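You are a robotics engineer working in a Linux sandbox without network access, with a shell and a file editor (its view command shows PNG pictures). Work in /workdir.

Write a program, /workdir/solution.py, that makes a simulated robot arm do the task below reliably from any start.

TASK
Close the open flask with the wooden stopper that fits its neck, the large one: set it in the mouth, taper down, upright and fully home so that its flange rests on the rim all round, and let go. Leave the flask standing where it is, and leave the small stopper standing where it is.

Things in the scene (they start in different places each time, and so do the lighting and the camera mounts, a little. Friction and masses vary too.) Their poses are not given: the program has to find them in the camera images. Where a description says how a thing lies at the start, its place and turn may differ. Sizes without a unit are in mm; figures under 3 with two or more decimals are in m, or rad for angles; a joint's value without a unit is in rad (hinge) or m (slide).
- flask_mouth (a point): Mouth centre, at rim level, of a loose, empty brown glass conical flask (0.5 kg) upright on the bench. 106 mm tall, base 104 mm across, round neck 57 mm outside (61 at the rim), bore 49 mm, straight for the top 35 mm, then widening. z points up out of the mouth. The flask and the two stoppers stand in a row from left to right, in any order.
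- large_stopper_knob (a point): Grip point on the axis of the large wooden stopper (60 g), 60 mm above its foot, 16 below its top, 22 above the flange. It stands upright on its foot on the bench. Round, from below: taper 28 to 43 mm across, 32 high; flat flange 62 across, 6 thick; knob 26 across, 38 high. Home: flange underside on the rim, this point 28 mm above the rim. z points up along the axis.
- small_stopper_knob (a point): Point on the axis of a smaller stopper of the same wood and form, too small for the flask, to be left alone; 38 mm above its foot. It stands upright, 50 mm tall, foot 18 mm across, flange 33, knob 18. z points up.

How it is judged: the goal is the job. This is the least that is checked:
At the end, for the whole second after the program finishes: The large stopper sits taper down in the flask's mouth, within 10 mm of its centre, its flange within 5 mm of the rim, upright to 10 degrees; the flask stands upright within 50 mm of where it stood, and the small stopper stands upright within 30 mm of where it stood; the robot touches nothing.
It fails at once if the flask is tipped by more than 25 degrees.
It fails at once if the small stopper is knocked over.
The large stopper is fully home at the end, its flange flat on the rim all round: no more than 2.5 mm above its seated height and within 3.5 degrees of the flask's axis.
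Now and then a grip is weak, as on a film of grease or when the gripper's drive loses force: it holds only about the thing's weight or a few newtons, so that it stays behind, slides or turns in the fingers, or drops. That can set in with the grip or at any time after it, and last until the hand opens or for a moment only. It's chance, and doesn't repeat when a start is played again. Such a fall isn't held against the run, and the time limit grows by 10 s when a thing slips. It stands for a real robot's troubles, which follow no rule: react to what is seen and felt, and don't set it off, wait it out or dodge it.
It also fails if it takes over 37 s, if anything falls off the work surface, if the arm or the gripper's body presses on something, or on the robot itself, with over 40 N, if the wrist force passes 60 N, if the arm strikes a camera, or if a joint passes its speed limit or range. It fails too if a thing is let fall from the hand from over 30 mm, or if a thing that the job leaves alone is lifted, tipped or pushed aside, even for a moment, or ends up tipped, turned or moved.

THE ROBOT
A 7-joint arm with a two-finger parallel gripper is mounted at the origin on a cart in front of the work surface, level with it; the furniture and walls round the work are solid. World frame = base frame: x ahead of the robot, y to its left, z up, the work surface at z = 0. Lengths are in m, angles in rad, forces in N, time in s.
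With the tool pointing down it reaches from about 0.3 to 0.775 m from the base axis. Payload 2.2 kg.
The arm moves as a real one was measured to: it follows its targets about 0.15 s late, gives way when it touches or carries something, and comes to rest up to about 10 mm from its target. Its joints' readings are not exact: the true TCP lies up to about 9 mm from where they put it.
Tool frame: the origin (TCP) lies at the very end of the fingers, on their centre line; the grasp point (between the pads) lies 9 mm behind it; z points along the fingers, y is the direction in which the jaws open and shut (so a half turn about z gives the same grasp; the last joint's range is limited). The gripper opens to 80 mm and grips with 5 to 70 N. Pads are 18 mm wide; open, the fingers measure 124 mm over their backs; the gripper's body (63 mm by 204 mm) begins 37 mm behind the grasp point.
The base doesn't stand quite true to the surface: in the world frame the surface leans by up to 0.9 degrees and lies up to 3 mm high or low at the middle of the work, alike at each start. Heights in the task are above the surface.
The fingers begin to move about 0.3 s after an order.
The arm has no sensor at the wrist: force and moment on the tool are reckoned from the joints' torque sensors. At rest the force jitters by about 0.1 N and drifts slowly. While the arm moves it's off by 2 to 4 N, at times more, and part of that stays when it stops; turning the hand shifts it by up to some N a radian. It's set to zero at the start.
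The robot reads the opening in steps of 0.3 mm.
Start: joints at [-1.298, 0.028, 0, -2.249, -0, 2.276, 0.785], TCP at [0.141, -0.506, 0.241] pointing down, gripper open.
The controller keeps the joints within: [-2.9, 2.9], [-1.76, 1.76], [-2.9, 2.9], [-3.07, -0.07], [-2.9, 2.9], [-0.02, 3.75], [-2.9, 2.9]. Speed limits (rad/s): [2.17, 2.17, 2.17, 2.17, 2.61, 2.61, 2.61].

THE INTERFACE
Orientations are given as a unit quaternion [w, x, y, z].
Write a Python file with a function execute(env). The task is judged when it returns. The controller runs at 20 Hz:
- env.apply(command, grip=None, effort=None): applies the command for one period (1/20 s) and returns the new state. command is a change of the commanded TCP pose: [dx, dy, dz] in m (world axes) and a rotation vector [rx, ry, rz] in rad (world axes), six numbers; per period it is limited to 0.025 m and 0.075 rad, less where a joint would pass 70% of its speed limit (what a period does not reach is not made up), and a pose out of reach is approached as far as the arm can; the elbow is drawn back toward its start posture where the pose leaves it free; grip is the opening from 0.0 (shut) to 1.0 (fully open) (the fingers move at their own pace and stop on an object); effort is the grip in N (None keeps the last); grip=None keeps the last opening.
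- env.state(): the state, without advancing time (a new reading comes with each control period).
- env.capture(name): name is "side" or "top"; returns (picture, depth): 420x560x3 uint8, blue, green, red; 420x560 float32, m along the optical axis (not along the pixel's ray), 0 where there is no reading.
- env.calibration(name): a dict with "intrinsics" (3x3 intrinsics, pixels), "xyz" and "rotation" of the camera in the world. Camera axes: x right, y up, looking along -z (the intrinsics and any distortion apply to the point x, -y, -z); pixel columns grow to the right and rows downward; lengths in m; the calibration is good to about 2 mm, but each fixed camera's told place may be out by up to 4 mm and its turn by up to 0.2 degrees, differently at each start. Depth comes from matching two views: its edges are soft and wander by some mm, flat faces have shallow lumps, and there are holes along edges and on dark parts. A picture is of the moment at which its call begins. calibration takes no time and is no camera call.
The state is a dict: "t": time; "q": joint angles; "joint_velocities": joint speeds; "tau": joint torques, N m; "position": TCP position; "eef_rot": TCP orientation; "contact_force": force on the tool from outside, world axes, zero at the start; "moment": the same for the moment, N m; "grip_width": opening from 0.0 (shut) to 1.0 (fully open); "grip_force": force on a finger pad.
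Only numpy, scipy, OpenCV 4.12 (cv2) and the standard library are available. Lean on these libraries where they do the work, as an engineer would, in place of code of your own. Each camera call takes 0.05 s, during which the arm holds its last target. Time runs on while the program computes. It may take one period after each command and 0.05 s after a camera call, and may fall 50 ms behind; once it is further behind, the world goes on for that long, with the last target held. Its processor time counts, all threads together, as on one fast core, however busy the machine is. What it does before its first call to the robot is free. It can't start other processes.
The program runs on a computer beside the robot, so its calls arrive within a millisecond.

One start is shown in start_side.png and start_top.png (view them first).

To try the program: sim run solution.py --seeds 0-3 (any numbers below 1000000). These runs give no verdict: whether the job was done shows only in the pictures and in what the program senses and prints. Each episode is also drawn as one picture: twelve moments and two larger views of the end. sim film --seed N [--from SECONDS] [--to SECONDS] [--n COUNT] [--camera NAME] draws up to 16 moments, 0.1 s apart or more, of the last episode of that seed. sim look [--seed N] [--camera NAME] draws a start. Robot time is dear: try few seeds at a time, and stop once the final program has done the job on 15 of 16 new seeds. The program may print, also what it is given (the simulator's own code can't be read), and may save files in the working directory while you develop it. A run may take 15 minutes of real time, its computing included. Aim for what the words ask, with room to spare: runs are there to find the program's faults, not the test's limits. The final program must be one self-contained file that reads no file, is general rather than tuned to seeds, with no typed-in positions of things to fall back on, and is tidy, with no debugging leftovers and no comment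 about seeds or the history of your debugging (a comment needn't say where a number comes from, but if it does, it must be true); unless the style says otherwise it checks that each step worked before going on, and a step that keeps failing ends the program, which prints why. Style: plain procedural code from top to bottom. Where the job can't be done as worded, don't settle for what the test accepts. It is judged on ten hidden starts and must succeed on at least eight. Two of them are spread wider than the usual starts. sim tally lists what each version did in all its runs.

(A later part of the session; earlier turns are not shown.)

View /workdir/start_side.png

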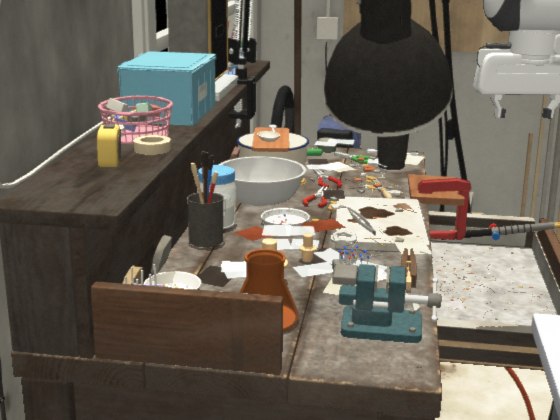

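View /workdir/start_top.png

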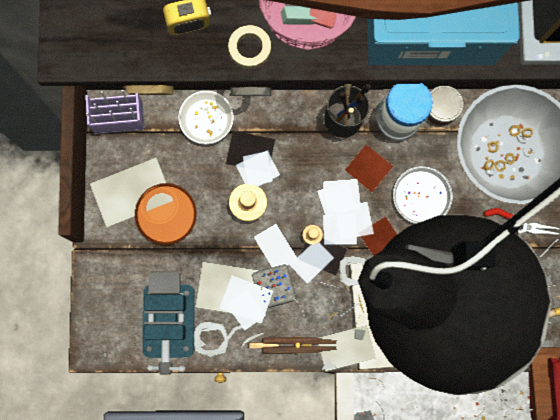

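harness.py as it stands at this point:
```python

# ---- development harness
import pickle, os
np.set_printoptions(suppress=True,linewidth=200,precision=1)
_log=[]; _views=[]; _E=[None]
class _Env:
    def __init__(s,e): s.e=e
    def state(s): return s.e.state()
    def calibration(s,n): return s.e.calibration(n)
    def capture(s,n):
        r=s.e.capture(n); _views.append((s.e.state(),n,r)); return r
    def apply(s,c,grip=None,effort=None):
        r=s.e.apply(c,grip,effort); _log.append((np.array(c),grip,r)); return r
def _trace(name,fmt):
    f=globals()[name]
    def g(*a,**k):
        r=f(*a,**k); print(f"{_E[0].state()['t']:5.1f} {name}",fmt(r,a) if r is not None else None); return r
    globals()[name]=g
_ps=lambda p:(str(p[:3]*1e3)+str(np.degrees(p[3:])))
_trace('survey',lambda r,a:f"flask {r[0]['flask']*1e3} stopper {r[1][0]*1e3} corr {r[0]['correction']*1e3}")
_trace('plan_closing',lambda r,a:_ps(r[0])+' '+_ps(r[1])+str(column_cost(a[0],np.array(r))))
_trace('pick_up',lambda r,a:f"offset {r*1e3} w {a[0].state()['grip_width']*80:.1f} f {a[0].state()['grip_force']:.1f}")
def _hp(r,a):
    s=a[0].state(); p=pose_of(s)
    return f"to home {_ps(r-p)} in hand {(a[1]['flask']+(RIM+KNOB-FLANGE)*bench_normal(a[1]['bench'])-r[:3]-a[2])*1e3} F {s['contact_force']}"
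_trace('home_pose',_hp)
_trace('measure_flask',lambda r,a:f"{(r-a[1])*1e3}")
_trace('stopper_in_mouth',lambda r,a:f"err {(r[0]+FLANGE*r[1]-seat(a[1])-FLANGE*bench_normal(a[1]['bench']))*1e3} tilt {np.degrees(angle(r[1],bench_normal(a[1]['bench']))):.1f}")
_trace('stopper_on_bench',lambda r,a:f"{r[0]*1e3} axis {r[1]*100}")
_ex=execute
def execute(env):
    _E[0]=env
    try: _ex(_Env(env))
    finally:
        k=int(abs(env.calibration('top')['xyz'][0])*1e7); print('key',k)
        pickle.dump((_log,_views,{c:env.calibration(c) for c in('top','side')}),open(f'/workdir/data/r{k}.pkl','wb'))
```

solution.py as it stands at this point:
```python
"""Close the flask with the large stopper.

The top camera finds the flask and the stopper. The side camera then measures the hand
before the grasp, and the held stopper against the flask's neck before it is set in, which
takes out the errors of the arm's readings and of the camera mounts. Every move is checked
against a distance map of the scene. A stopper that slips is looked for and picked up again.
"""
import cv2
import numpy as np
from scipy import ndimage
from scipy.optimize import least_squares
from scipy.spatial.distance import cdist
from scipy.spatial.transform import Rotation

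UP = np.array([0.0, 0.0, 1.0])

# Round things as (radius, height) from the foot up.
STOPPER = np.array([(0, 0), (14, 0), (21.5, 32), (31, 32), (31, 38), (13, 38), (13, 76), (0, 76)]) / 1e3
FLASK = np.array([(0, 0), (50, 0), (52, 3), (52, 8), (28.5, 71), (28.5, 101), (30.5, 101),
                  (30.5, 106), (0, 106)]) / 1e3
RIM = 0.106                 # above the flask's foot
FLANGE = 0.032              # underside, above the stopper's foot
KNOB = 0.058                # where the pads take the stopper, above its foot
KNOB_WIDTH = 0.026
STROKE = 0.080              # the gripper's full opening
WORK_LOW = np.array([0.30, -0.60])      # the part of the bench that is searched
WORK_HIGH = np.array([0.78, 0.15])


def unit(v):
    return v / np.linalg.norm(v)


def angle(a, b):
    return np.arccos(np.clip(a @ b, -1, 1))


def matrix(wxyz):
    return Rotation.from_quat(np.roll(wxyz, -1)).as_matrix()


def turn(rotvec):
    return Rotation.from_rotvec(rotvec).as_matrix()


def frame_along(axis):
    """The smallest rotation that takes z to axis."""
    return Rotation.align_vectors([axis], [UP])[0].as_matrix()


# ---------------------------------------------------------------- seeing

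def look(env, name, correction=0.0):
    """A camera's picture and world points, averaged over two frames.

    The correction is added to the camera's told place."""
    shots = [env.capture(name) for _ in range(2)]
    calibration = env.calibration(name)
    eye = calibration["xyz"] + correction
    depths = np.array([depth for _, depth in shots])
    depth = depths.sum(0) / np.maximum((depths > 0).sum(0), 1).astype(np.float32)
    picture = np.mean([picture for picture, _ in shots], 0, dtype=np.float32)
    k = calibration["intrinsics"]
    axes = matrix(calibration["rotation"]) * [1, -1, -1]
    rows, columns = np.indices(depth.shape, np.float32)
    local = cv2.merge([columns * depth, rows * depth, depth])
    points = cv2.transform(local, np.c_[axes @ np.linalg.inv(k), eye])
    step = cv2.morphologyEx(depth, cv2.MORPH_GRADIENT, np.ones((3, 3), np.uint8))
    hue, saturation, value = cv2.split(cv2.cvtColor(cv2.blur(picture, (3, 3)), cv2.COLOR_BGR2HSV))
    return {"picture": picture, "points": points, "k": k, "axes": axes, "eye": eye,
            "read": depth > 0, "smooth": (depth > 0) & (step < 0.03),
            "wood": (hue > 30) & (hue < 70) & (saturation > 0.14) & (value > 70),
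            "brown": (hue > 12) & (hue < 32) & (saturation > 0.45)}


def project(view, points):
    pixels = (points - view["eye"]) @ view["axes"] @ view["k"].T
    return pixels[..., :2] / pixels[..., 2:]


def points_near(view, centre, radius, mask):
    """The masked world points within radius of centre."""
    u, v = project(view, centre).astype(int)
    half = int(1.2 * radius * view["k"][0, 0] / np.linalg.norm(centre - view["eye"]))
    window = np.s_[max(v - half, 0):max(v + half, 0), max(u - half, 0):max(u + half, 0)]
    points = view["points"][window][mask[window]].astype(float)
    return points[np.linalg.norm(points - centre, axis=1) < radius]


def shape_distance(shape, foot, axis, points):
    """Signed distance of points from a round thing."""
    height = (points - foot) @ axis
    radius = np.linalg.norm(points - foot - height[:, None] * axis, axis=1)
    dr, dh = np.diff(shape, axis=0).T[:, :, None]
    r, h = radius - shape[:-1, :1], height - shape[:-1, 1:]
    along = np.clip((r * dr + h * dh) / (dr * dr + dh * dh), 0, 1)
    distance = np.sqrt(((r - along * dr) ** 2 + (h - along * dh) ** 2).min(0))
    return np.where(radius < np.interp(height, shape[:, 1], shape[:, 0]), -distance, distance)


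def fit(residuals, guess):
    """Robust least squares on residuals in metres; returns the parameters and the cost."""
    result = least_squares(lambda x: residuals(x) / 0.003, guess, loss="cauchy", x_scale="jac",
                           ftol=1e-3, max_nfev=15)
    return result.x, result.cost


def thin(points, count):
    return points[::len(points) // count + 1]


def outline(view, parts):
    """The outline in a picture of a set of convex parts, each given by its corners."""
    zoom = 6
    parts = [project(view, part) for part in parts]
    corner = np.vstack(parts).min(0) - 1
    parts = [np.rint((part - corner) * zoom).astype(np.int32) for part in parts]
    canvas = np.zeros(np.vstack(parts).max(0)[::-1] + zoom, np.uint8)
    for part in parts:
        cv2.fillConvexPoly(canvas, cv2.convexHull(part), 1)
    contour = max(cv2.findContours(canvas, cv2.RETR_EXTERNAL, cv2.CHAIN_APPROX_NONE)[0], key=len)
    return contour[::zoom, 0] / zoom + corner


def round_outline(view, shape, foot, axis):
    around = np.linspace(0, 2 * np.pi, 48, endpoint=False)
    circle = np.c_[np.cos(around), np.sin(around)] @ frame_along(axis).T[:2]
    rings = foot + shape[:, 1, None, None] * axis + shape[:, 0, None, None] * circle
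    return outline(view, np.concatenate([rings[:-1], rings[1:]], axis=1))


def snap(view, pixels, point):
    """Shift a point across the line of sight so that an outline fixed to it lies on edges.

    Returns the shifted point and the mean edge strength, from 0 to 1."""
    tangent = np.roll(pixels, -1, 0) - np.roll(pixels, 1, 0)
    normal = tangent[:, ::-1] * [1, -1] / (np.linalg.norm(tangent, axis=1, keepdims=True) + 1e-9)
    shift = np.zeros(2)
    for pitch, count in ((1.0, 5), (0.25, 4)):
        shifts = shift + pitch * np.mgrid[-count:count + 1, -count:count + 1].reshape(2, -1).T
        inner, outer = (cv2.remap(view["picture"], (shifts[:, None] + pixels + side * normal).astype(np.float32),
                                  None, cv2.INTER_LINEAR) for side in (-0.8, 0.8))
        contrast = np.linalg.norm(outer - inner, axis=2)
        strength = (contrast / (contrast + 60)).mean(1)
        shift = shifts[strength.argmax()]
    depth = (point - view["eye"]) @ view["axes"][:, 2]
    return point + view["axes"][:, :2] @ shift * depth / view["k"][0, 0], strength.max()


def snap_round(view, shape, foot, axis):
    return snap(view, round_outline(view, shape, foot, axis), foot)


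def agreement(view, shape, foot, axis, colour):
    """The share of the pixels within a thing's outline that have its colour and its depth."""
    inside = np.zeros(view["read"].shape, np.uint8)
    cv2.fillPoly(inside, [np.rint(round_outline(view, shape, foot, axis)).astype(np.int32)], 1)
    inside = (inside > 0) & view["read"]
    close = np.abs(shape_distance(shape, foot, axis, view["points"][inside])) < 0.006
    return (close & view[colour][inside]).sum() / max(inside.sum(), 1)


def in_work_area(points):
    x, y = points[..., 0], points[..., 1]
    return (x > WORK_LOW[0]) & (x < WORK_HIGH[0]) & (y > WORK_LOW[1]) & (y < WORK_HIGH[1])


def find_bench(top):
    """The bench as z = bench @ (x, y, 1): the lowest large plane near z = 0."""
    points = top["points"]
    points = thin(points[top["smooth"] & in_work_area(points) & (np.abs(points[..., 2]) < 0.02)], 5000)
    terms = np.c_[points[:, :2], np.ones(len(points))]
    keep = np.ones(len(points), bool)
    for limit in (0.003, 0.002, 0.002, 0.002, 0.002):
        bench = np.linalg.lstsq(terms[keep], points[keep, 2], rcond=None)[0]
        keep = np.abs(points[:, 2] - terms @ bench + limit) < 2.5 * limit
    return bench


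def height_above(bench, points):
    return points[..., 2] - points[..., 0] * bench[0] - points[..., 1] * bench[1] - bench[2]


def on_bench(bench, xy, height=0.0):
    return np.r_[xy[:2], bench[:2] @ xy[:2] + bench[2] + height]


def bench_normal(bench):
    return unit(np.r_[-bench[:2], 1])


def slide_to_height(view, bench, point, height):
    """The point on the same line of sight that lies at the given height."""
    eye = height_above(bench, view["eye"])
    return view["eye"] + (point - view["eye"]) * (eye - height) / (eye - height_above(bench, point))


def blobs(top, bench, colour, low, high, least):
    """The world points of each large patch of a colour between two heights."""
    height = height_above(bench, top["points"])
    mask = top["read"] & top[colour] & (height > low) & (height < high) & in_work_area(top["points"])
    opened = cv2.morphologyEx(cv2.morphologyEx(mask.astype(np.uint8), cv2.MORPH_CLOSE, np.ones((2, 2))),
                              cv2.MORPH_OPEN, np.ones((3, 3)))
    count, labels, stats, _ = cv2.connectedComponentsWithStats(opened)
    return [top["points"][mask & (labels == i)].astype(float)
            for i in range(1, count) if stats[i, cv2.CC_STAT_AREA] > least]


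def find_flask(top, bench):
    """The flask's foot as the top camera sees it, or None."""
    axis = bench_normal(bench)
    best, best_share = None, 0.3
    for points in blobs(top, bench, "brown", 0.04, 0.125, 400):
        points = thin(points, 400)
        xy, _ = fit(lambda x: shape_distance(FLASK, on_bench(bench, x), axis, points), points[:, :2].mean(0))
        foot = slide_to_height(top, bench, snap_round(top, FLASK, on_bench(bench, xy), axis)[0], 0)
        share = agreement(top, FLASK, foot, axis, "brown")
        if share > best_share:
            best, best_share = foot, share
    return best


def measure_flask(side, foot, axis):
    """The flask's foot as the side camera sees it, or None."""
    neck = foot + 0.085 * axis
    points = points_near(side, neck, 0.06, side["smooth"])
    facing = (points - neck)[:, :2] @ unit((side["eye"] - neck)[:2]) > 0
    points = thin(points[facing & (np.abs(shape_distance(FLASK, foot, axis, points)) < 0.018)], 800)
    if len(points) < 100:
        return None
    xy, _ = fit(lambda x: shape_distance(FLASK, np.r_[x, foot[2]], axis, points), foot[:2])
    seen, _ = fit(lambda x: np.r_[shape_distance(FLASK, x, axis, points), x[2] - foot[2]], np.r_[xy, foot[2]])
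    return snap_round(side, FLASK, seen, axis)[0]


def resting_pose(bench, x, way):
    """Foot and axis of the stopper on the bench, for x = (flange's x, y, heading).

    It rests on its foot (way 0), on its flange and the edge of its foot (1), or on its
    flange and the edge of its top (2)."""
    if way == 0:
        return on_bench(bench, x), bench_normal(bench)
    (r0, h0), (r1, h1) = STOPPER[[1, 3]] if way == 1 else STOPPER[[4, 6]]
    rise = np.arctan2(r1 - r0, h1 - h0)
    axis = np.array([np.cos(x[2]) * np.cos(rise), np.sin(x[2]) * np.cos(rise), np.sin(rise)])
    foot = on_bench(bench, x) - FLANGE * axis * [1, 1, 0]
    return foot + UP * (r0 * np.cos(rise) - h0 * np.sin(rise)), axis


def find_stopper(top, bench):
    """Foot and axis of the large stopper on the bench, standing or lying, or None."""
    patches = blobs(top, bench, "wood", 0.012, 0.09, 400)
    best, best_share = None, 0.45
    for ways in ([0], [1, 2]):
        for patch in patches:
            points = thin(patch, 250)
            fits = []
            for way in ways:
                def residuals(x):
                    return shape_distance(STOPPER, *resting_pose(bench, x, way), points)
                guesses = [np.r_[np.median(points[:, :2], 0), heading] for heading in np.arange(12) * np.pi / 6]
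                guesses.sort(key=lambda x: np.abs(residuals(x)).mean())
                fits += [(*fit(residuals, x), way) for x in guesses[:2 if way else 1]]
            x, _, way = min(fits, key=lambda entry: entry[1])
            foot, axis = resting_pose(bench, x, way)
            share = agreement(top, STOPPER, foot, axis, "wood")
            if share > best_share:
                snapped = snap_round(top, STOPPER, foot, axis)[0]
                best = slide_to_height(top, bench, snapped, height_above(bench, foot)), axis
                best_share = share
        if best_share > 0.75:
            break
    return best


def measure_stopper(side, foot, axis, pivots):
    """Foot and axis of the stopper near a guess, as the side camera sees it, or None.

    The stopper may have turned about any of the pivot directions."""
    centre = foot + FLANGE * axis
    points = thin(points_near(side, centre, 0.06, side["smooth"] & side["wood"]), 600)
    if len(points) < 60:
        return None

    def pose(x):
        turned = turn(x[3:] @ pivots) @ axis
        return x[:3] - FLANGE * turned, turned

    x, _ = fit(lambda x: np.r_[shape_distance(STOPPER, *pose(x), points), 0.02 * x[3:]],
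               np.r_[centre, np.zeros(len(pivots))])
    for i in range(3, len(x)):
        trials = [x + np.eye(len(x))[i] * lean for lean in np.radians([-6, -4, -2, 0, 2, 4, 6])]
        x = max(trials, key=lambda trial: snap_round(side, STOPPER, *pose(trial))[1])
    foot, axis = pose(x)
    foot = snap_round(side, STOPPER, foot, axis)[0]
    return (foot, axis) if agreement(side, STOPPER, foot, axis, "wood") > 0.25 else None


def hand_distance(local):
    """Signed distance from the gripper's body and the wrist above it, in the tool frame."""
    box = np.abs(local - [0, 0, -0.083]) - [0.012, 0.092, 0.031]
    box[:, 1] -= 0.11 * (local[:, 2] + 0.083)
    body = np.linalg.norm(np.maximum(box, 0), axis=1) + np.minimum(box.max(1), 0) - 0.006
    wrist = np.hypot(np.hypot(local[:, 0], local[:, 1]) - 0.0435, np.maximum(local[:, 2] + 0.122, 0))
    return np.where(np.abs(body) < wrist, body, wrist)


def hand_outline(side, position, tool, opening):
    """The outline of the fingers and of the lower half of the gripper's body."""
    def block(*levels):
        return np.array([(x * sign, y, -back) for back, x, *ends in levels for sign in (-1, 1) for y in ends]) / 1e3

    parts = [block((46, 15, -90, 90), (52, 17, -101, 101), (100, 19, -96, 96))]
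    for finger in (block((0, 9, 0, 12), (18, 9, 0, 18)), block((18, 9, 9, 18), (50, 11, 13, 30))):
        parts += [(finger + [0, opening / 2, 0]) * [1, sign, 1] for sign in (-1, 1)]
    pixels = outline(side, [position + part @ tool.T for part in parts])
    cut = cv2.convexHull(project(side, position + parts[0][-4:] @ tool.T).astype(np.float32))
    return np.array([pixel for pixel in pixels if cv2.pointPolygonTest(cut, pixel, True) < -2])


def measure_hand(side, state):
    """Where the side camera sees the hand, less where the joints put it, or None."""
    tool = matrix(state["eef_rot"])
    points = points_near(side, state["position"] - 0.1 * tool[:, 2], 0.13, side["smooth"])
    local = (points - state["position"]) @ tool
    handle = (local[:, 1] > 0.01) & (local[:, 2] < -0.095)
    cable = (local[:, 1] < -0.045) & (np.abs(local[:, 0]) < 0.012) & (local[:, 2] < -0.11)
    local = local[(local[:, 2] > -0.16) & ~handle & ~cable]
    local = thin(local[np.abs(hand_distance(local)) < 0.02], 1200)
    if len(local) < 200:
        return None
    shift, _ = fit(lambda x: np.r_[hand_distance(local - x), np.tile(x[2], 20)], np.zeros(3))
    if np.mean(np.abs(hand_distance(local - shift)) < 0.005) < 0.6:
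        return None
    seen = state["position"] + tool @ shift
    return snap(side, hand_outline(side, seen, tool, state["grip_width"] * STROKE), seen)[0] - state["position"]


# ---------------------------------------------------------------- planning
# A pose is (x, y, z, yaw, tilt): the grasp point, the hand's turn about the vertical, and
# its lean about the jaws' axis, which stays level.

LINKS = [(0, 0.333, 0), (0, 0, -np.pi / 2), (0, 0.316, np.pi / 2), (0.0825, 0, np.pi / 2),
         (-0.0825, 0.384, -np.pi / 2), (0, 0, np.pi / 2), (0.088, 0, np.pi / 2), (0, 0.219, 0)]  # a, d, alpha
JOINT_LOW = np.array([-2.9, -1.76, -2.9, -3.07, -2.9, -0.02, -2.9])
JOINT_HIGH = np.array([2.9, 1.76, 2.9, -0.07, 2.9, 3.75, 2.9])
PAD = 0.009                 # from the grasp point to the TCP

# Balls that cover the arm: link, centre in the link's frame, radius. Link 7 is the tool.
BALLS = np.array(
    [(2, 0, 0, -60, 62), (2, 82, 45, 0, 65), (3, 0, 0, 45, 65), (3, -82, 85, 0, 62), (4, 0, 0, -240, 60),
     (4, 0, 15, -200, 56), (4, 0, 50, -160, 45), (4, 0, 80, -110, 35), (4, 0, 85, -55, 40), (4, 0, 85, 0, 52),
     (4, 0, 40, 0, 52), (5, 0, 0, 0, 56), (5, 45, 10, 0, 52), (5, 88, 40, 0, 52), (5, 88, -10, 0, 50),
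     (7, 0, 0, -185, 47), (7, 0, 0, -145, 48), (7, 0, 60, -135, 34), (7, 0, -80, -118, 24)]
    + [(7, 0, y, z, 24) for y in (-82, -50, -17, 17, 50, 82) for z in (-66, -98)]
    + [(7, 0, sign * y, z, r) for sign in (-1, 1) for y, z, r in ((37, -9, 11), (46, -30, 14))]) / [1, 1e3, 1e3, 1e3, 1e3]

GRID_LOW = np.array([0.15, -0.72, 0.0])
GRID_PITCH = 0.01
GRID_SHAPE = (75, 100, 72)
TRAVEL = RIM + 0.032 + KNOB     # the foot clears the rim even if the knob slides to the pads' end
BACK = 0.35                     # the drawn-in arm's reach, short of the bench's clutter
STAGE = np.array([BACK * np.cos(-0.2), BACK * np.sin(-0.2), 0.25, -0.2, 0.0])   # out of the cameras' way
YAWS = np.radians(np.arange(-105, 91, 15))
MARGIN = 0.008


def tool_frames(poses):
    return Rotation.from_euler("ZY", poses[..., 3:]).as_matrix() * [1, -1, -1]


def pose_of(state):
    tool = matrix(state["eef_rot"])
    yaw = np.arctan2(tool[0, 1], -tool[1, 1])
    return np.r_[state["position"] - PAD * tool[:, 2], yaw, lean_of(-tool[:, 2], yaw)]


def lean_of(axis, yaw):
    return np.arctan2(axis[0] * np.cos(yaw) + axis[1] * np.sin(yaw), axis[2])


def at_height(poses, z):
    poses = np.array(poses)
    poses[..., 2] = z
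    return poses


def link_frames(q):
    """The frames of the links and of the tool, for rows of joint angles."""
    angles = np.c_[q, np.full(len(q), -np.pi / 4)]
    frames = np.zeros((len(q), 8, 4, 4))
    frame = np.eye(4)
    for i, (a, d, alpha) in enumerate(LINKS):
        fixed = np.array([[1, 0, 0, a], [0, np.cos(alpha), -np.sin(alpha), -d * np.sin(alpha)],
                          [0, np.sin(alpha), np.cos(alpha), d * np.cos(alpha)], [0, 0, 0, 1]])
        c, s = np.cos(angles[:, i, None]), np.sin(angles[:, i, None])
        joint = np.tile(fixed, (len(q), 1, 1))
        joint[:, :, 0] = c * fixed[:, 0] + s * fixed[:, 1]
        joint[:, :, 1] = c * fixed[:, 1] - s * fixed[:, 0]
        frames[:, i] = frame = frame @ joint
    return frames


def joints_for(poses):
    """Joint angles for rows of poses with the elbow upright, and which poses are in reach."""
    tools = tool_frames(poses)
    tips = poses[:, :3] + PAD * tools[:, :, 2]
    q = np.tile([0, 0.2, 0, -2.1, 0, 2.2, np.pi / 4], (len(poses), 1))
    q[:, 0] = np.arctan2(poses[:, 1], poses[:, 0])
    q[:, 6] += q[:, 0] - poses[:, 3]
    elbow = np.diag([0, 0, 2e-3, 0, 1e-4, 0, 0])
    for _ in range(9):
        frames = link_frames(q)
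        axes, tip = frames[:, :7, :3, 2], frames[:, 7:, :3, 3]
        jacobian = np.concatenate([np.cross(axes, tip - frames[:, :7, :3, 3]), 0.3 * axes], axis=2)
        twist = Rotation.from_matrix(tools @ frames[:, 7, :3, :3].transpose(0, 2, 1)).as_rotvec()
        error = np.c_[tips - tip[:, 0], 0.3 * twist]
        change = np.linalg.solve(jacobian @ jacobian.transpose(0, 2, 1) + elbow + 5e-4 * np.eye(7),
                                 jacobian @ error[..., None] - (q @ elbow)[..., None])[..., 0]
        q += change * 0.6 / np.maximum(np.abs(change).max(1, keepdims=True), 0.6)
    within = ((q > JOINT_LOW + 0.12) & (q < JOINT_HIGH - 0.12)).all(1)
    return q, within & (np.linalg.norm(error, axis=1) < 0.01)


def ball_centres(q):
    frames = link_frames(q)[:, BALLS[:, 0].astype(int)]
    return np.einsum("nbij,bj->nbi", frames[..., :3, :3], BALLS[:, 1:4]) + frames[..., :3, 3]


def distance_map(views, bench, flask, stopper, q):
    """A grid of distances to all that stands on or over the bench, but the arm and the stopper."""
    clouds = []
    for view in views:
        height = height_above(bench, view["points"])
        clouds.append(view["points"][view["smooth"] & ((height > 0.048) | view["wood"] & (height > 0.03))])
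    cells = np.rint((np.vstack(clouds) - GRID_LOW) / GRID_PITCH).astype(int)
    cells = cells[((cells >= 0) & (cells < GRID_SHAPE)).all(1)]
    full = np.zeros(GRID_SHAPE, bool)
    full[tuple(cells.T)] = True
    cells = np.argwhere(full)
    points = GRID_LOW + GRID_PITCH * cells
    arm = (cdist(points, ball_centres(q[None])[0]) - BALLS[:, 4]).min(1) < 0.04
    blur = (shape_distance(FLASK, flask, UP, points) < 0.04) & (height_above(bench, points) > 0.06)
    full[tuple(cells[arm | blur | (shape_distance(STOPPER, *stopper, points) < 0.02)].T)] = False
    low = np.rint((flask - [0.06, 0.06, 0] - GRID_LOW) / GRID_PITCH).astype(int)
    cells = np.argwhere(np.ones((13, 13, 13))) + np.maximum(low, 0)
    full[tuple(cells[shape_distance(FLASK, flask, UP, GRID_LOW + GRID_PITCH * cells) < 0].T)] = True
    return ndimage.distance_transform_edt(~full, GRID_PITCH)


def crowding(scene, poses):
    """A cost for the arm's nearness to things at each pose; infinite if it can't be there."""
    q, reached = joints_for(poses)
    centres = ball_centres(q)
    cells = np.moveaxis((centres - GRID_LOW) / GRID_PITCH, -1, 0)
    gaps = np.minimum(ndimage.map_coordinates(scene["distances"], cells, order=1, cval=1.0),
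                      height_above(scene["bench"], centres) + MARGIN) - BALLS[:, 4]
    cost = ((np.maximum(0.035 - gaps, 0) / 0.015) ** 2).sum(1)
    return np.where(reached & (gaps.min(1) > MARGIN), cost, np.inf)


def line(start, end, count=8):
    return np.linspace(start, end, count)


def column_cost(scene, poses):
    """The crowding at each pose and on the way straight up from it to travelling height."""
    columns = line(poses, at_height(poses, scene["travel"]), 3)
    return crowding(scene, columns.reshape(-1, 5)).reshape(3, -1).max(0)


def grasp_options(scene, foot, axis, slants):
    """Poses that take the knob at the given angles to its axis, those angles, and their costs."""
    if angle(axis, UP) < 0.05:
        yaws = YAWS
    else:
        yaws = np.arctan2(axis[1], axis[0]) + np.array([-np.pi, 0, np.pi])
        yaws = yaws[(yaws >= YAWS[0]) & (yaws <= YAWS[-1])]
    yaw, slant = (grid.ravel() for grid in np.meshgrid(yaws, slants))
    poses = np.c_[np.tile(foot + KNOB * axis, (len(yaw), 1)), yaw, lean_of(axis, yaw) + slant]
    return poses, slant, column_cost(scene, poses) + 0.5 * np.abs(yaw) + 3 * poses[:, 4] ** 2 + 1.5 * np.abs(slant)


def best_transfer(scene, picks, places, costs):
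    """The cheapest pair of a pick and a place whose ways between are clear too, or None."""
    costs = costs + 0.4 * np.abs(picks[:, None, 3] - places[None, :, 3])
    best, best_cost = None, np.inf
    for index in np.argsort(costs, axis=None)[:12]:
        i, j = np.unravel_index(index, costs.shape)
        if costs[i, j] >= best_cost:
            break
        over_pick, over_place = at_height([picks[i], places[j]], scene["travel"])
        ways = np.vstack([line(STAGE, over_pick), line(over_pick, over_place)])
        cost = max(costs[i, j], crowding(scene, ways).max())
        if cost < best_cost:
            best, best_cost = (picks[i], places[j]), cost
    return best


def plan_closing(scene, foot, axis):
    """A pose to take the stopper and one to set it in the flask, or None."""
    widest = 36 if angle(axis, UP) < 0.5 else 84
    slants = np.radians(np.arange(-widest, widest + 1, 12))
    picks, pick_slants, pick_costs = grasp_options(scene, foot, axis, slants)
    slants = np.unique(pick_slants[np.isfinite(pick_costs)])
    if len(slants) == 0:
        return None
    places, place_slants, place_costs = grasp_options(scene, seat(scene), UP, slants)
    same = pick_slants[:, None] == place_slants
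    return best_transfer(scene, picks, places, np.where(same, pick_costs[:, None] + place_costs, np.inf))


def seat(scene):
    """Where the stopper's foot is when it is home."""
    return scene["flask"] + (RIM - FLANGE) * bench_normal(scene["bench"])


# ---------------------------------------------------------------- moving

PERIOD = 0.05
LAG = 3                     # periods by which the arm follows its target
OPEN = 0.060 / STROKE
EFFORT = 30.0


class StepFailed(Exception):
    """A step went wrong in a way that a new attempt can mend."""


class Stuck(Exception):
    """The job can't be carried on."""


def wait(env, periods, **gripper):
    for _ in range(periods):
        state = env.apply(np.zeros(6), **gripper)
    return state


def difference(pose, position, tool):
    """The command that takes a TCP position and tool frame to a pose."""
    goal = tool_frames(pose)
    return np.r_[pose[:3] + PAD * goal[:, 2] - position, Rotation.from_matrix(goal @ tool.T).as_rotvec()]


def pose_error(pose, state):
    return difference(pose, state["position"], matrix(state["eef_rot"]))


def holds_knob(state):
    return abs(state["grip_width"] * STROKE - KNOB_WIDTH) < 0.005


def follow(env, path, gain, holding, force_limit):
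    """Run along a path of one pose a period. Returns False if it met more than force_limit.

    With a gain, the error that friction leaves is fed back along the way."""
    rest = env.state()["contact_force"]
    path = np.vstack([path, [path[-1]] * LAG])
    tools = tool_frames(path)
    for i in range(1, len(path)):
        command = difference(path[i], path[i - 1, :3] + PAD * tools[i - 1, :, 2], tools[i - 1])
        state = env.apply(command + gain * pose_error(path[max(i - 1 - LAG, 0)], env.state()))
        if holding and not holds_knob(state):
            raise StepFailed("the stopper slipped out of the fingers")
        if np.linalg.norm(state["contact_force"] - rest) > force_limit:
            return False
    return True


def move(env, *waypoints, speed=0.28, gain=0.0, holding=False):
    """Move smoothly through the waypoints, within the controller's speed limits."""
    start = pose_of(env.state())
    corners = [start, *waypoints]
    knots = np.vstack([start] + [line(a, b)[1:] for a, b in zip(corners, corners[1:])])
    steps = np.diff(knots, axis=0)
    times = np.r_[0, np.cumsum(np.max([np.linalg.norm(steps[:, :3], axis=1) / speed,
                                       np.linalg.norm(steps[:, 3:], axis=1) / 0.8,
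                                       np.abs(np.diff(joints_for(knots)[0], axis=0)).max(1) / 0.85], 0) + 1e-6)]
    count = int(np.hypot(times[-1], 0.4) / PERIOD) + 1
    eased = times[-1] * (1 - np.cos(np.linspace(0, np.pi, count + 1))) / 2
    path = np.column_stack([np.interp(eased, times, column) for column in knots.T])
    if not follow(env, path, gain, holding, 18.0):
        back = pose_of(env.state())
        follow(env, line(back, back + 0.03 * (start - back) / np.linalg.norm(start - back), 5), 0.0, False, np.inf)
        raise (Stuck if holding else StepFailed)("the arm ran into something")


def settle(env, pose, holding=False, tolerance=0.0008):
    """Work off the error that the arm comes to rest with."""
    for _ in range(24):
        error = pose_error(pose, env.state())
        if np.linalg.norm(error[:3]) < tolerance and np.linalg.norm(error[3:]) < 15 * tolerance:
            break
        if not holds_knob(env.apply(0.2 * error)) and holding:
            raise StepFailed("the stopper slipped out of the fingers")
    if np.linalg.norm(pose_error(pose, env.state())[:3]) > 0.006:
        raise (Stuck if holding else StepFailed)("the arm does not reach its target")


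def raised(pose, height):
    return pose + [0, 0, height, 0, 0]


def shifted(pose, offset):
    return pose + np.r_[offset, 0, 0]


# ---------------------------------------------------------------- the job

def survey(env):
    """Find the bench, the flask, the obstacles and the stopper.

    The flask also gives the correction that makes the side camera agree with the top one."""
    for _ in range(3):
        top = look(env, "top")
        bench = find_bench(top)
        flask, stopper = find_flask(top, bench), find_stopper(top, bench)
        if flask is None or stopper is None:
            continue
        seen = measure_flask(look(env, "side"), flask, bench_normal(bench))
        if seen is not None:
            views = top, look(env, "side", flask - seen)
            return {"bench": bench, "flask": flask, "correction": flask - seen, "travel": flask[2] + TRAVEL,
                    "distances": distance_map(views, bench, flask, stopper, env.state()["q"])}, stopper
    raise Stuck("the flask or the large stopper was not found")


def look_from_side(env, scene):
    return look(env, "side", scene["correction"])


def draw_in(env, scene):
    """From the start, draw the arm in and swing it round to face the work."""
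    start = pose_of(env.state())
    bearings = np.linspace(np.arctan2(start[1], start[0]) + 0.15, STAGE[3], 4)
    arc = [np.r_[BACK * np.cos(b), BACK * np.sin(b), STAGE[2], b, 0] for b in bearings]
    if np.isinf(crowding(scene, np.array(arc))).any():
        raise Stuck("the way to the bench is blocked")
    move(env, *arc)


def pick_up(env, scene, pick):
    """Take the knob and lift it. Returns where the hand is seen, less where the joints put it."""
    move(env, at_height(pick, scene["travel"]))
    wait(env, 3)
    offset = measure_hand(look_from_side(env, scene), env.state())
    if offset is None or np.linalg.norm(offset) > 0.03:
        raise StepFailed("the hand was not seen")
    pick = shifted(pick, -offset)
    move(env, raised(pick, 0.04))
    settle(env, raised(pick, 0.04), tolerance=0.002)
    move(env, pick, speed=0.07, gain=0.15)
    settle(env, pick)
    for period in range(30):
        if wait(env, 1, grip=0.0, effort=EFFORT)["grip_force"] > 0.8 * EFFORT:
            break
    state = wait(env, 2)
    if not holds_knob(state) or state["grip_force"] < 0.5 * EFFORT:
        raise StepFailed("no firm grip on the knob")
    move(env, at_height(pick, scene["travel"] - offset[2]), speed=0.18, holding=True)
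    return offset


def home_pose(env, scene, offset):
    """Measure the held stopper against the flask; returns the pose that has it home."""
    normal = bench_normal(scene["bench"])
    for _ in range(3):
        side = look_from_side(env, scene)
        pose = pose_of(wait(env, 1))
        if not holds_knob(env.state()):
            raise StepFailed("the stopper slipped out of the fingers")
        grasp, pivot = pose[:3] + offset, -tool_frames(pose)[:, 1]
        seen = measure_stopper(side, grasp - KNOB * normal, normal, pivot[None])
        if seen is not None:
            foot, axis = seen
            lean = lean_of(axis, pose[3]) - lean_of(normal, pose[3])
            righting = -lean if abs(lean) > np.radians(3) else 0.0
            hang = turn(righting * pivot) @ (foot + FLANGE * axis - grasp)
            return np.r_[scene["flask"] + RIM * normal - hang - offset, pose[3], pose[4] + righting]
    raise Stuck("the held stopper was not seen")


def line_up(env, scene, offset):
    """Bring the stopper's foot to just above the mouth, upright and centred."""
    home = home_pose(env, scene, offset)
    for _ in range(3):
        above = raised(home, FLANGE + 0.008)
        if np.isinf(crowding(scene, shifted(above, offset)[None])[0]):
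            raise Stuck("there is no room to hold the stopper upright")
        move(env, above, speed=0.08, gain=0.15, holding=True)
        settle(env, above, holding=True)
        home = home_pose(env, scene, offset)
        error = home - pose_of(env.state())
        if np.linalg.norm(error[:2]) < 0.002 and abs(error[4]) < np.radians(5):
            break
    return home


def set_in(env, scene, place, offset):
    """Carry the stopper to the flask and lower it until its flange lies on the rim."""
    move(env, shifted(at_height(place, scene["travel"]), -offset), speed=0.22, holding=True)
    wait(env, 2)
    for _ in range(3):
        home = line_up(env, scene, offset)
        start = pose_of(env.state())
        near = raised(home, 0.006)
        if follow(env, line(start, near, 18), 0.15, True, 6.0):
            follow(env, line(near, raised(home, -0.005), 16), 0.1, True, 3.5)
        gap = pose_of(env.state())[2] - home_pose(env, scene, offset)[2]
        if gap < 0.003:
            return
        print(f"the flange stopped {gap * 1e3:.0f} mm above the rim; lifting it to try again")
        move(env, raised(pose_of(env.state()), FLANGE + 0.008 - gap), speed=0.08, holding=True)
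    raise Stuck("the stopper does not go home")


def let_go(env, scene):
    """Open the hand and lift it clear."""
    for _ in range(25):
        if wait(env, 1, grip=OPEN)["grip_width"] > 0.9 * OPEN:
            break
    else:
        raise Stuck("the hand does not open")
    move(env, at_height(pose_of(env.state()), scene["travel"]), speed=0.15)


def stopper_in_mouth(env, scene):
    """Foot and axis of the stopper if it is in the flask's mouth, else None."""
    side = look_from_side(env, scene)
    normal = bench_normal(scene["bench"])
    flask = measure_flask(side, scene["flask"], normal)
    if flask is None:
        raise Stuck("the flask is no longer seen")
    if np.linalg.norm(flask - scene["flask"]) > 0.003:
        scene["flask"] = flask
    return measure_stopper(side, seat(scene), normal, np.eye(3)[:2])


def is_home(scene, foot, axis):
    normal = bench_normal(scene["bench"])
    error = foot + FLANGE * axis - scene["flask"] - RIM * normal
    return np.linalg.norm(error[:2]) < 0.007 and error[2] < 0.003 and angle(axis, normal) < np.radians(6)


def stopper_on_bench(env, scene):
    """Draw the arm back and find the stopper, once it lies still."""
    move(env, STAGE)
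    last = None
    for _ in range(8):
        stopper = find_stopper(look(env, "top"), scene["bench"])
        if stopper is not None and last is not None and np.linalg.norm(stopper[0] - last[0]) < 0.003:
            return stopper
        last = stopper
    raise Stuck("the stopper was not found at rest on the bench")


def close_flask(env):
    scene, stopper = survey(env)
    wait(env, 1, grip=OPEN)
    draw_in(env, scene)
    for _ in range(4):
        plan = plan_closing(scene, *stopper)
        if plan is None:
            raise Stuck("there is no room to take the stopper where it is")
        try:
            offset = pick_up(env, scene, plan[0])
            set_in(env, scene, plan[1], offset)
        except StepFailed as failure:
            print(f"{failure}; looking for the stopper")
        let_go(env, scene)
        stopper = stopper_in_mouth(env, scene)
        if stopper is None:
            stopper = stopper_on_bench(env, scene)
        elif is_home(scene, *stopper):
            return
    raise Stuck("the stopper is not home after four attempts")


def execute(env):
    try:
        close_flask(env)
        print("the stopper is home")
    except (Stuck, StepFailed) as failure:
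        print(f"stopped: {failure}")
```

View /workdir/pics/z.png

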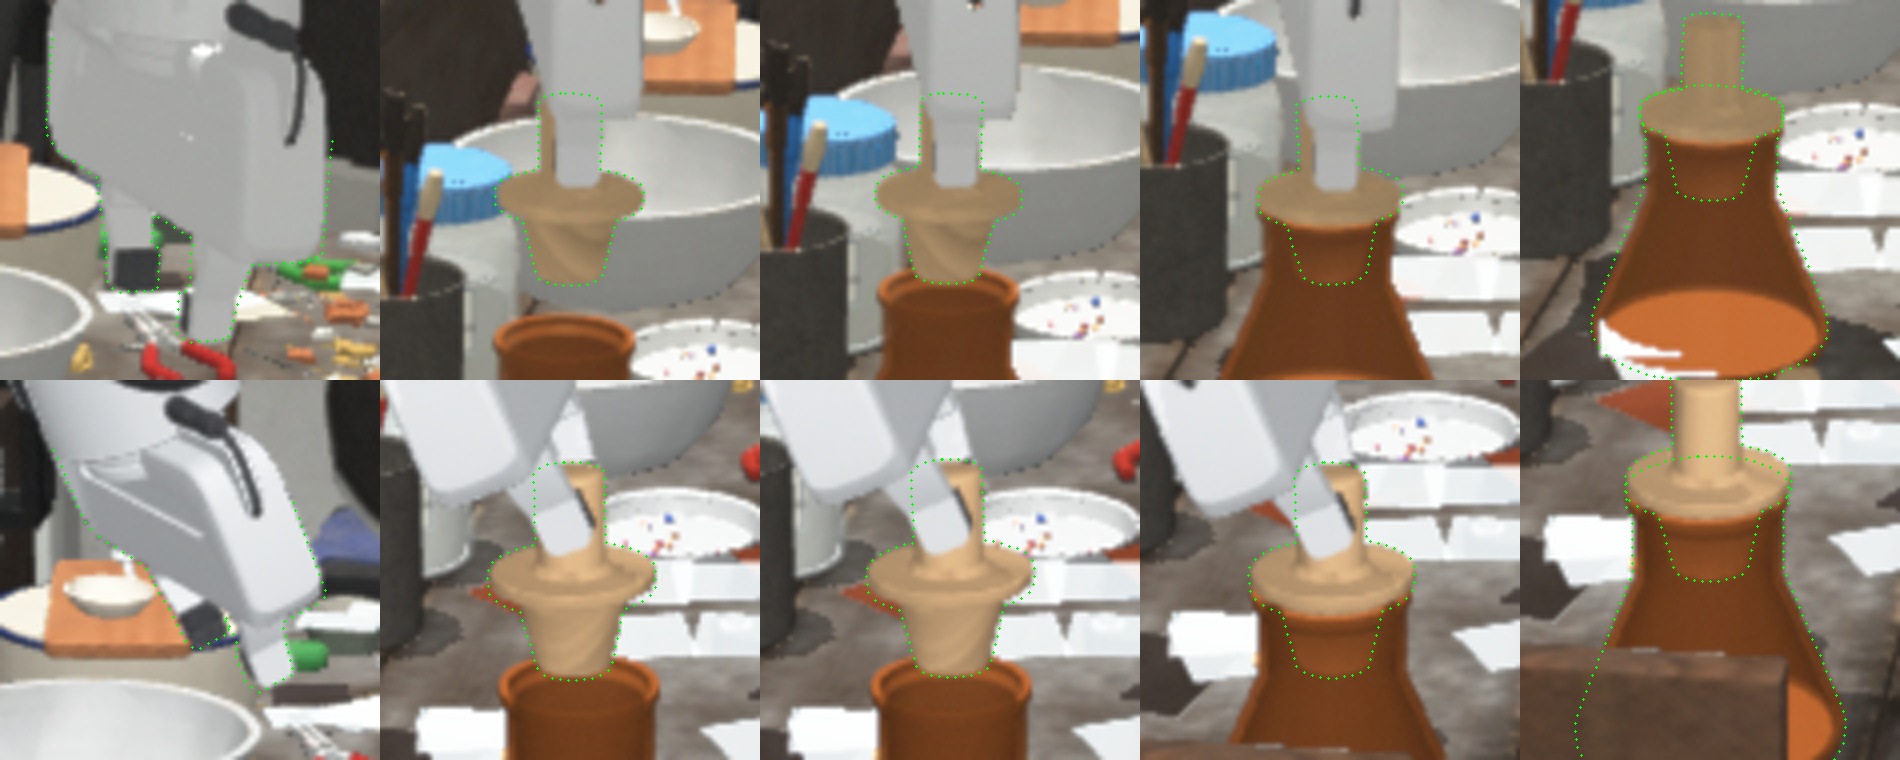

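```bash
cd /workdir; python3 - <<'E'
s=open('solution.py').read()
def rep(a,b):
    global s
    assert s.count(a)==1,a
    s=s.replace(a,b)
rep('''    for _ in range(24):
        error = pose_error(pose, env.state())
        if np.linalg.norm(error[:3]) < tolerance and np.linalg.norm(error[3:]) < 15 * tolerance:
            break
''','''    steady = 0
    for _ in range(24):
        error = pose_error(pose, env.state())
        close = np.linalg.norm(error[:3]) < tolerance and np.linalg.norm(error[3:]) < 15 * tolerance
        steady = steady + 1 if close else 0
        if steady == 3:
            break
''')
rep("tolerance=0.0008","tolerance=0.001")
rep("    settle(env, raised(pick, 0.04), tolerance=0.002)","    settle(env, raised(pick, 0.04), tolerance=0.003)")
rep("settle(env, above, holding=True)","settle(env, above, holding=True, tolerance=0.002)")
a=s.index('def home_pose('); b=s.index('def line_up(')
s=s[:a]+'''def held_stopper(env, scene, offset):
    """The hand's pose, and the flange's centre and the axis of the stopper in it."""
    normal = bench_normal(scene["bench"])
    for _ in range(3):
        pose = pose_of(env.state())
        side = look_from_side(env, scene)
        seen = measure_stopper(side, pose[:3] + offset - KNOB * normal, normal, tool_frames(pose).T[1:2])
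        if not holds_knob(wait(env, 1)):
            raise StepFailed("the stopper slipped out of the fingers")
        if seen is not None:
            return pose, seen[0] + FLANGE * seen[1], seen[1]
    raise Stuck("the held stopper was not seen")


def home_pose(env, scene, offset):
    """Measure the held stopper against the flask; returns the pose that has it home."""
    pose, flange, axis = held_stopper(env, scene, offset)
    lean = lean_of(axis, pose[3]) - lean_of(bench_normal(scene["bench"]), pose[3])
    lean = lean if abs(lean) > np.radians(3) else 0.0
    hang = turn(lean * tool_frames(pose)[:, 1]) @ (flange - pose[:3] - offset)
    return np.r_[mouth(scene) - hang - offset, pose[3], pose[4] - lean]


'''+s[b:]
rep("np.linalg.norm(error[:2]) < 0.002 and","np.linalg.norm(error[:2]) < 0.004 and")
rep("pose_of(env.state())[2] - home_pose(env, scene, offset)[2]","held_stopper(env, scene, offset)[1][2] - mouth(scene)[2]")
rep('''def seat(scene):
    """Where the stopper's foot is when it is home."""
    return scene["flask"] + (RIM - FLANGE) * bench_normal(scene["bench"])
''','''def mouth(scene):
    return scene["flask"] + RIM * bench_normal(scene["bench"])


def seat(scene):
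    """Where the stopper's foot is when it is home."""
    return mouth(scene) - FLANGE * bench_normal(scene["bench"])
''')
rep('''    if np.linalg.norm(flask - scene["flask"]) > 0.003:
        scene["flask"] = flask
''','''    if np.linalg.norm((flask - scene["flask"])[:2]) > 0.003:
        print("the flask has shifted")
        scene["flask"] = on_bench(scene["bench"], flask)
''')
rep('''    normal = bench_normal(scene["bench"])
    error = foot + FLANGE * axis - scene["flask"] - RIM * normal
    return np.linalg.norm(error[:2]) < 0.007 and error[2] < 0.003 and angle(axis, normal) < np.radians(6)
''','''    error = foot + FLANGE * axis - mouth(scene)
    upright = angle(axis, bench_normal(scene["bench"])) < np.radians(6)
    return upright and np.linalg.norm(error[:2]) < 0.007 and error[2] < 0.003
''')
open('solution.py','w').write(s)
E
sed -i "s/^_trace('home_pose',_hp)/_trace('home_pose',_hp)\n_trace('held_stopper',lambda r,a:f\"flange-mouth {(r[1]-mouth(a[1]))*1e3} lean {np.degrees(lean_of(r[2],r[0][3])):.1f}\")/" harness.py
cat solution.py harness.py > dev.py; sim run dev.py --seeds 10-17 | grep -v drawn
```

```text
seed 10: ran (16.17 s, 0.23 s of it while the program computed)
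  peaks (forces smoothed over 0.04 s; joint_speed as a share of its limit): {'wrist_N': 2.91, 'joint_speed': 0.61}
  printed:
      0.3 measure_flask [-0.2  4.9  0.9]
      0.5 survey flask [ 648.  -233.5    0.2] stopper [ 522.9 -216.2    0. ] corr [ 0.2 -4.9 -0.9]
      2.6 plan_closing [ 522.8 -216.6   58. ][ 0.  -0.1] [ 647.8 -233.9  132.2][0. 0.][0.  1.2]
      9.3 pick_up offset [-0.4  5.9 -5.4] w 25.2 f 29.9
     10.5 held_stopper flange-mouth [-2.5  6.1 62.8] lean 1.2
     10.5 home_pose to home [  2.2  -5.9 -64.5][ 0.  -0.2] in hand [1.  4.2 1.4] F [-0.6 -0.6 -1.9]
     11.5 held_stopper flange-mouth [ 1.5 -0.4 39.5] lean 1.7
     11.5 home_pose to home [ -3.    0.8 -40.2][0.  0.4] in hand [1.7 3.8 0.6] F [-0.1 -1.6 -0.2]
     13.3 held_stopper flange-mouth [-1.5  1.9  0.1] lean 0.8
     14.8 measure_flask [-0.1 -1.5  5.2]
     14.8 stopper_in_mouth err [-0.8 -1.8 -1.4] tilt 2.3
    the stopper is home
    key 3422891
seed 11: ran (17.0 s, 0.15 s of it while the program computed)
  peaks (forces smoothed over 0.04 s; joint_speed as a share of its limit): {'wrist_N': 5.66, 'joint_speed': 0.61}
  printed:
      0.2 measure_flask [13.1 -2.7 -0.1]
      0.4 survey flask [ 539.2 -246.1    2.4] stopper [548.8 -72.2   3.1] corr [-13.1   2.7   0.1]
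      2.5 plan_closing [549.  -72.5  61.1][-45.    0.3] [ 539.4 -246.4  134.4][0. 0.][0.  0.8]
      9.3 pick_up offset [-8.6  4.3 -0.5] w 25.2 f 30.0
     11.1 held_stopper flange-mouth [-1.   3.6 66.6] lean -0.5
     11.1 home_pose to home [  1.   -3.6 -66.7][-0.3 -0. ] in hand [3.3 1.6 2.5] F [ 1.2 -0.2  0.3]
     12.1 held_stopper flange-mouth [ 1.7  0.  39.8] lean -0.7
     12.1 home_pose to home [ -3.4   0.6 -40.5][0.  0.4] in hand [3.8 2.8 2.8] F [ 1.   0.5 -0.1]
     14.1 held_stopper flange-mouth [-0.1  4.8  2.8] lean -0.4
     15.6 measure_flask [-0.   0.8  1.3]
     15.6 stopper_in_mouth err [ 0.9 -3.2  0.4] tilt 1.2
    the stopper is home
    key 3318263
seed 12: ran (16.24 s, 0.24 s of it while the program computed)
  peaks (forces smoothed over 0.04 s; joint_speed as a share of its limit): {'wrist_N': 2.9, 'joint_speed': 0.59}
  printed:
      0.3 measure_flask [ 1.7 -1.4 -1.6]
      0.5 survey flask [ 542.8 -260.6    3.2] stopper [ 649.7 -265.1    3.4] corr [-1.7  1.4  1.6]
      2.6 plan_closing [ 649.5 -265.4   61.4][ 0.  -0.1] [ 542.6 -261.   135.2][0. 0.][0.  0.4]
      9.4 pick_up offset [-0.5  9.  -0.5] w 25.2 f 29.9
     10.6 held_stopper flange-mouth [-2.8  2.1 63.3] lean 3.1
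     10.6 home_pose to home [  1.7  -2.2 -62.4][-0.  -3.1] in hand [1.  1.7 0.6] F [-0.  -0.9 -0.5]
     11.7 held_stopper flange-mouth [-1.4 -0.5 40.6] lean 0.0
     11.7 home_pose to home [  1.1   0.7 -41. ][-0.  0.] in hand [1.2 0.7 1. ] F [-0.4  0.5 -0.1]
     13.4 held_stopper flange-mouth [9.4 3.8 2.2] lean -6.3
     14.9 measure_flask [ 0.2 -0.2  3. ]
     14.9 stopper_in_mouth err [ 1.3 -2.6 -0.1] tilt 0.6
    the stopper is home
    key 3354724
seed 13: ran (16.61 s, 0.06 s of it while the program computed)
  peaks (forces smoothed over 0.04 s; joint_speed as a share of its limit): {'wrist_N': 5.05, 'joint_speed': 0.59}
  printed:
      0.2 measure_flask [-4.2 -2.7 -3.9]
      0.4 survey flask [ 599.  -133.3    6.6] stopper [ 625.8 -277.     6.1] corr [4.2 2.7 3.9]
      2.5 plan_closing [ 625.5 -277.2   64.1][-15.   -0.2] [ 598.7 -133.6  138.6][0. 0.][0.1 1.9]
      9.3 pick_up offset [2.2 6.7 2.5] w 25.2 f 29.9
     10.5 held_stopper flange-mouth [-2.2  8.3 62.9] lean 2.9
     10.5 home_pose to home [  1.2  -6.8 -62.3][-0.2 -3. ] in hand [-0.4  3.4  1.2] F [ 2.  -0.6  0.3]
     11.8 held_stopper flange-mouth [ 0.2 -2.1 39.4] lean -0.8
     11.8 home_pose to home [ -1.8   3.  -38.6][0. 0.] in hand [0.3 1.4 0.5] F [ 1.1 -1.7  0.5]
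     13.8 held_stopper flange-mouth [-1.7  2.3  1.6] lean 0.2
     15.3 measure_flask [-0.2  0.6  4.8]
     15.3 stopper_in_mouth err [-1.  -0.1  0.5] tilt 1.7
    the stopper is home
    key 3536081
seed 14: ran (16.67 s, 0.17 s of it while the program computed)
  peaks (forces smoothed over 0.04 s; joint_speed as a share of its limit): {'wrist_N': 2.91, 'joint_speed': 0.57}
  printed:
      0.2 measure_flask [ 5.1 -4.2  0.6]
      0.4 survey flask [ 611.9 -265.2   -1. ] stopper [ 470.1 -169.1   -0.6] corr [-5.1  4.2 -0.6]
      2.6 plan_closing [ 470.  -169.4   57.4][-30.    0.1] [ 611.9 -265.6  131. ][0. 0.][0.  1.4]
      8.7 pick_up offset [-3.7  8.  -3.6] w 25.2 f 30.0
     10.0 held_stopper flange-mouth [ 0.2  9.6 62.9] lean -2.7
     10.0 home_pose to home [ -0.3  -9.6 -63.9][-0.3 -0.1] in hand [3.  5.5 0.4] F [-1.2  2.  -1.6]
     12.1 held_stopper flange-mouth [ 2.  -2.  36.8] lean 0.1
     12.1 home_pose to home [ -2.1   1.9 -36.8][-0.  0.] in hand [ 3.8  3.6 -0.9] F [ 0.4  0.1 -2. ]
     13.8 held_stopper flange-mouth [-2.1  2.6  1.4] lean 1.1
     15.3 measure_flask [-0.1  1.  -0.2]
     15.3 stopper_in_mouth err [-1.2  0.6  0.5] tilt 1.9
    the stopper is home
    key 3298569
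seed 15: ran (18.23 s, 0.18 s of it while the program computed)
  peaks (forces smoothed over 0.04 s; joint_speed as a share of its limit): {'wrist_N': 2.97, 'joint_speed': 0.51}
  printed:
      0.3 measure_flask [ 0.8  6.2 -5.8]
      0.4 survey flask [ 559.8 -353.4    5.5] stopper [530.5  21.1   7.9] corr [-0.8 -6.2  5.8]
      2.6 plan_closing [530.5  20.7  65.9][-90.   12.4] [ 559.9 -353.8  137.5][ 0. 12.][0.1 2.3]
     10.1 pick_up offset [-6.3  0.6  3.6] w 24.9 f 30.0
     12.7 held_stopper flange-mouth [ 7.8  9.7 61.4] lean -0.7
     12.7 home_pose to home [ -7.8  -9.6 -61.8][-0.2 -0. ] in hand [11.2  3.7 -2.3] F [-2.4 -0.5  1. ]
     13.7 held_stopper flange-mouth [ 0.1 -1.5 39.2] lean 1.3
     13.7 home_pose to home [ -2.    2.5 -39.3][-0.1  0.5] in hand [11.   3.4 -2.9] F [-3.8 -0.   0.7]
     15.4 held_stopper flange-mouth [-0.7  2.9  1.9] lean 0.1
     16.9 measure_flask [-1.1 -2.3  6.7]
     16.9 stopper_in_mouth err [-0.8 -1.1 -0. ] tilt 2.4
    the stopper is home
    key 3322280
seed 16: ran (26.66 s, 0.11 s of it while the program computed)
  peaks (forces smoothed over 0.04 s; joint_speed as a share of its limit): {'wrist_N': 5.8, 'joint_speed': 0.58}
  printed:
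      0.2 measure_flask [2.7 0.9 1. ]
      0.4 survey flask [ 478.7 -184.6    0.8] stopper [ 598.  -361.1    0.5] corr [-2.7 -0.9 -1. ]
      2.6 plan_closing [ 598.  -361.2   58.5][ 0.  11.9] [ 478.6 -184.8  132.8][ 0. 12.][0.3 1. ]
     10.3 pick_up offset [-1.2  3.4 -0.9] w 25.2 f 29.8
     11.9 held_stopper flange-mouth [-5.5  4.5 66.3] lean 2.0
     11.9 home_pose to home [  5.1  -4.5 -66. ][-0.   0.2] in hand [-3.3  3.1  3.2] F [ 2.1  0.6 -1.3]
     13.7 held_stopper flange-mouth [-0.7 -1.6 38.4] lean 3.2
     13.7 home_pose to home [ -0.3   1.7 -38.8][ 0.  -3.4] in hand [-2.7  1.8  2.9] F [ 2.   0.5 -0.5]
     15.6 held_stopper flange-mouth [-0.5  4.4  4.1] lean 0.9
    the flange stopped 4 mm above the rim; lifting it to try again
     16.5 held_stopper flange-mouth [ 7.5 -3.7 25.1] lean -2.3
     16.5 home_pose to home [ -7.1   3.6 -25.7][ 0.  -0.1] in hand [-1.7  0.6  2.9] F [ 1.2  1.8 -2.1]
     18.5 held_stopper flange-mouth [-0.8  1.9 41.6] lean -2.9
     18.5 home_pose to home [  0.4  -1.7 -41.7][0.  0.1] in hand [-1.8  2.1  2.9] F [ 0.8  1.5 -1. ]
     20.2 held_stopper flange-mouth [-0.   4.6  5.8] lean -2.8
    the flange stopped 6 mm above the rim; lifting it to try again
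     21.1 held_stopper flange-mouth [ 7.8 -3.6 25.6] lean -5.7
     21.1 home_pose to home [ -5.2   3.5 -26.5][0.  5.6] in hand [-3.2  1.3  3.5] F [ 1.3  2.1 -1.8]
     23.0 held_stopper flange-mouth [-1.8  1.5 39.9] lean 2.8
     23.0 home_pose to home [  1.9  -1.6 -39.5][-0. -0.] in hand [-3.2  2.3  3.1] F [ 0.8  1.6 -1.4]
     24.6 held_stopper flange-mouth [1.1 4.8 4.4] lean 0.4
    the flange stopped 4 mm above the rim; lifting it to try again
    stopped: the stopper does not go home
    key 3287497
seed 17: ran (16.22 s, 0.22 s of it while the program computed)
  peaks (forces smoothed over 0.04 s; joint_speed as a share of its limit): {'wrist_N': 2.91, 'joint_speed': 0.61}
  printed:
      0.3 measure_flask [ 0.6 -3.9  6.6]
      0.5 survey flask [ 560.1 -271.4   -0.5] stopper [619.6 -92.8   0.2] corr [-0.6  3.9 -6.6]
      2.6 plan_closing [619.6 -93.   58.2][0. 0.] [ 560.1 -271.7  131.5][0. 0.][0.  0.9]
      9.2 pick_up offset [-5.4  7.8 -5.1] w 25.2 f 30.0
     10.5 held_stopper flange-mouth [ 0.7  0.7 60.3] lean -0.5
     10.5 home_pose to home [ -1.3  -1.9 -60.3][-0.1  0. ] in hand [2.7 2.4 0.6] F [-0.3 -1.9 -0. ]
     11.7 held_stopper flange-mouth [-0.5  1.4 40.9] lean 0.5
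     11.7 home_pose to home [ -0.2  -1.1 -41.3][0.  0.2] in hand [2.6 3.2 1.6] F [-1.2 -1.1 -0.2]
     13.4 held_stopper flange-mouth [-0.4  3.5  1.8] lean -0.1
     14.9 measure_flask [-0.8  2.3 -0.7]
     14.9 stopper_in_mouth err [ 0.7 -0.3  0.3] tilt 1.2
    the stopper is home
    key 3516352
8 run
```

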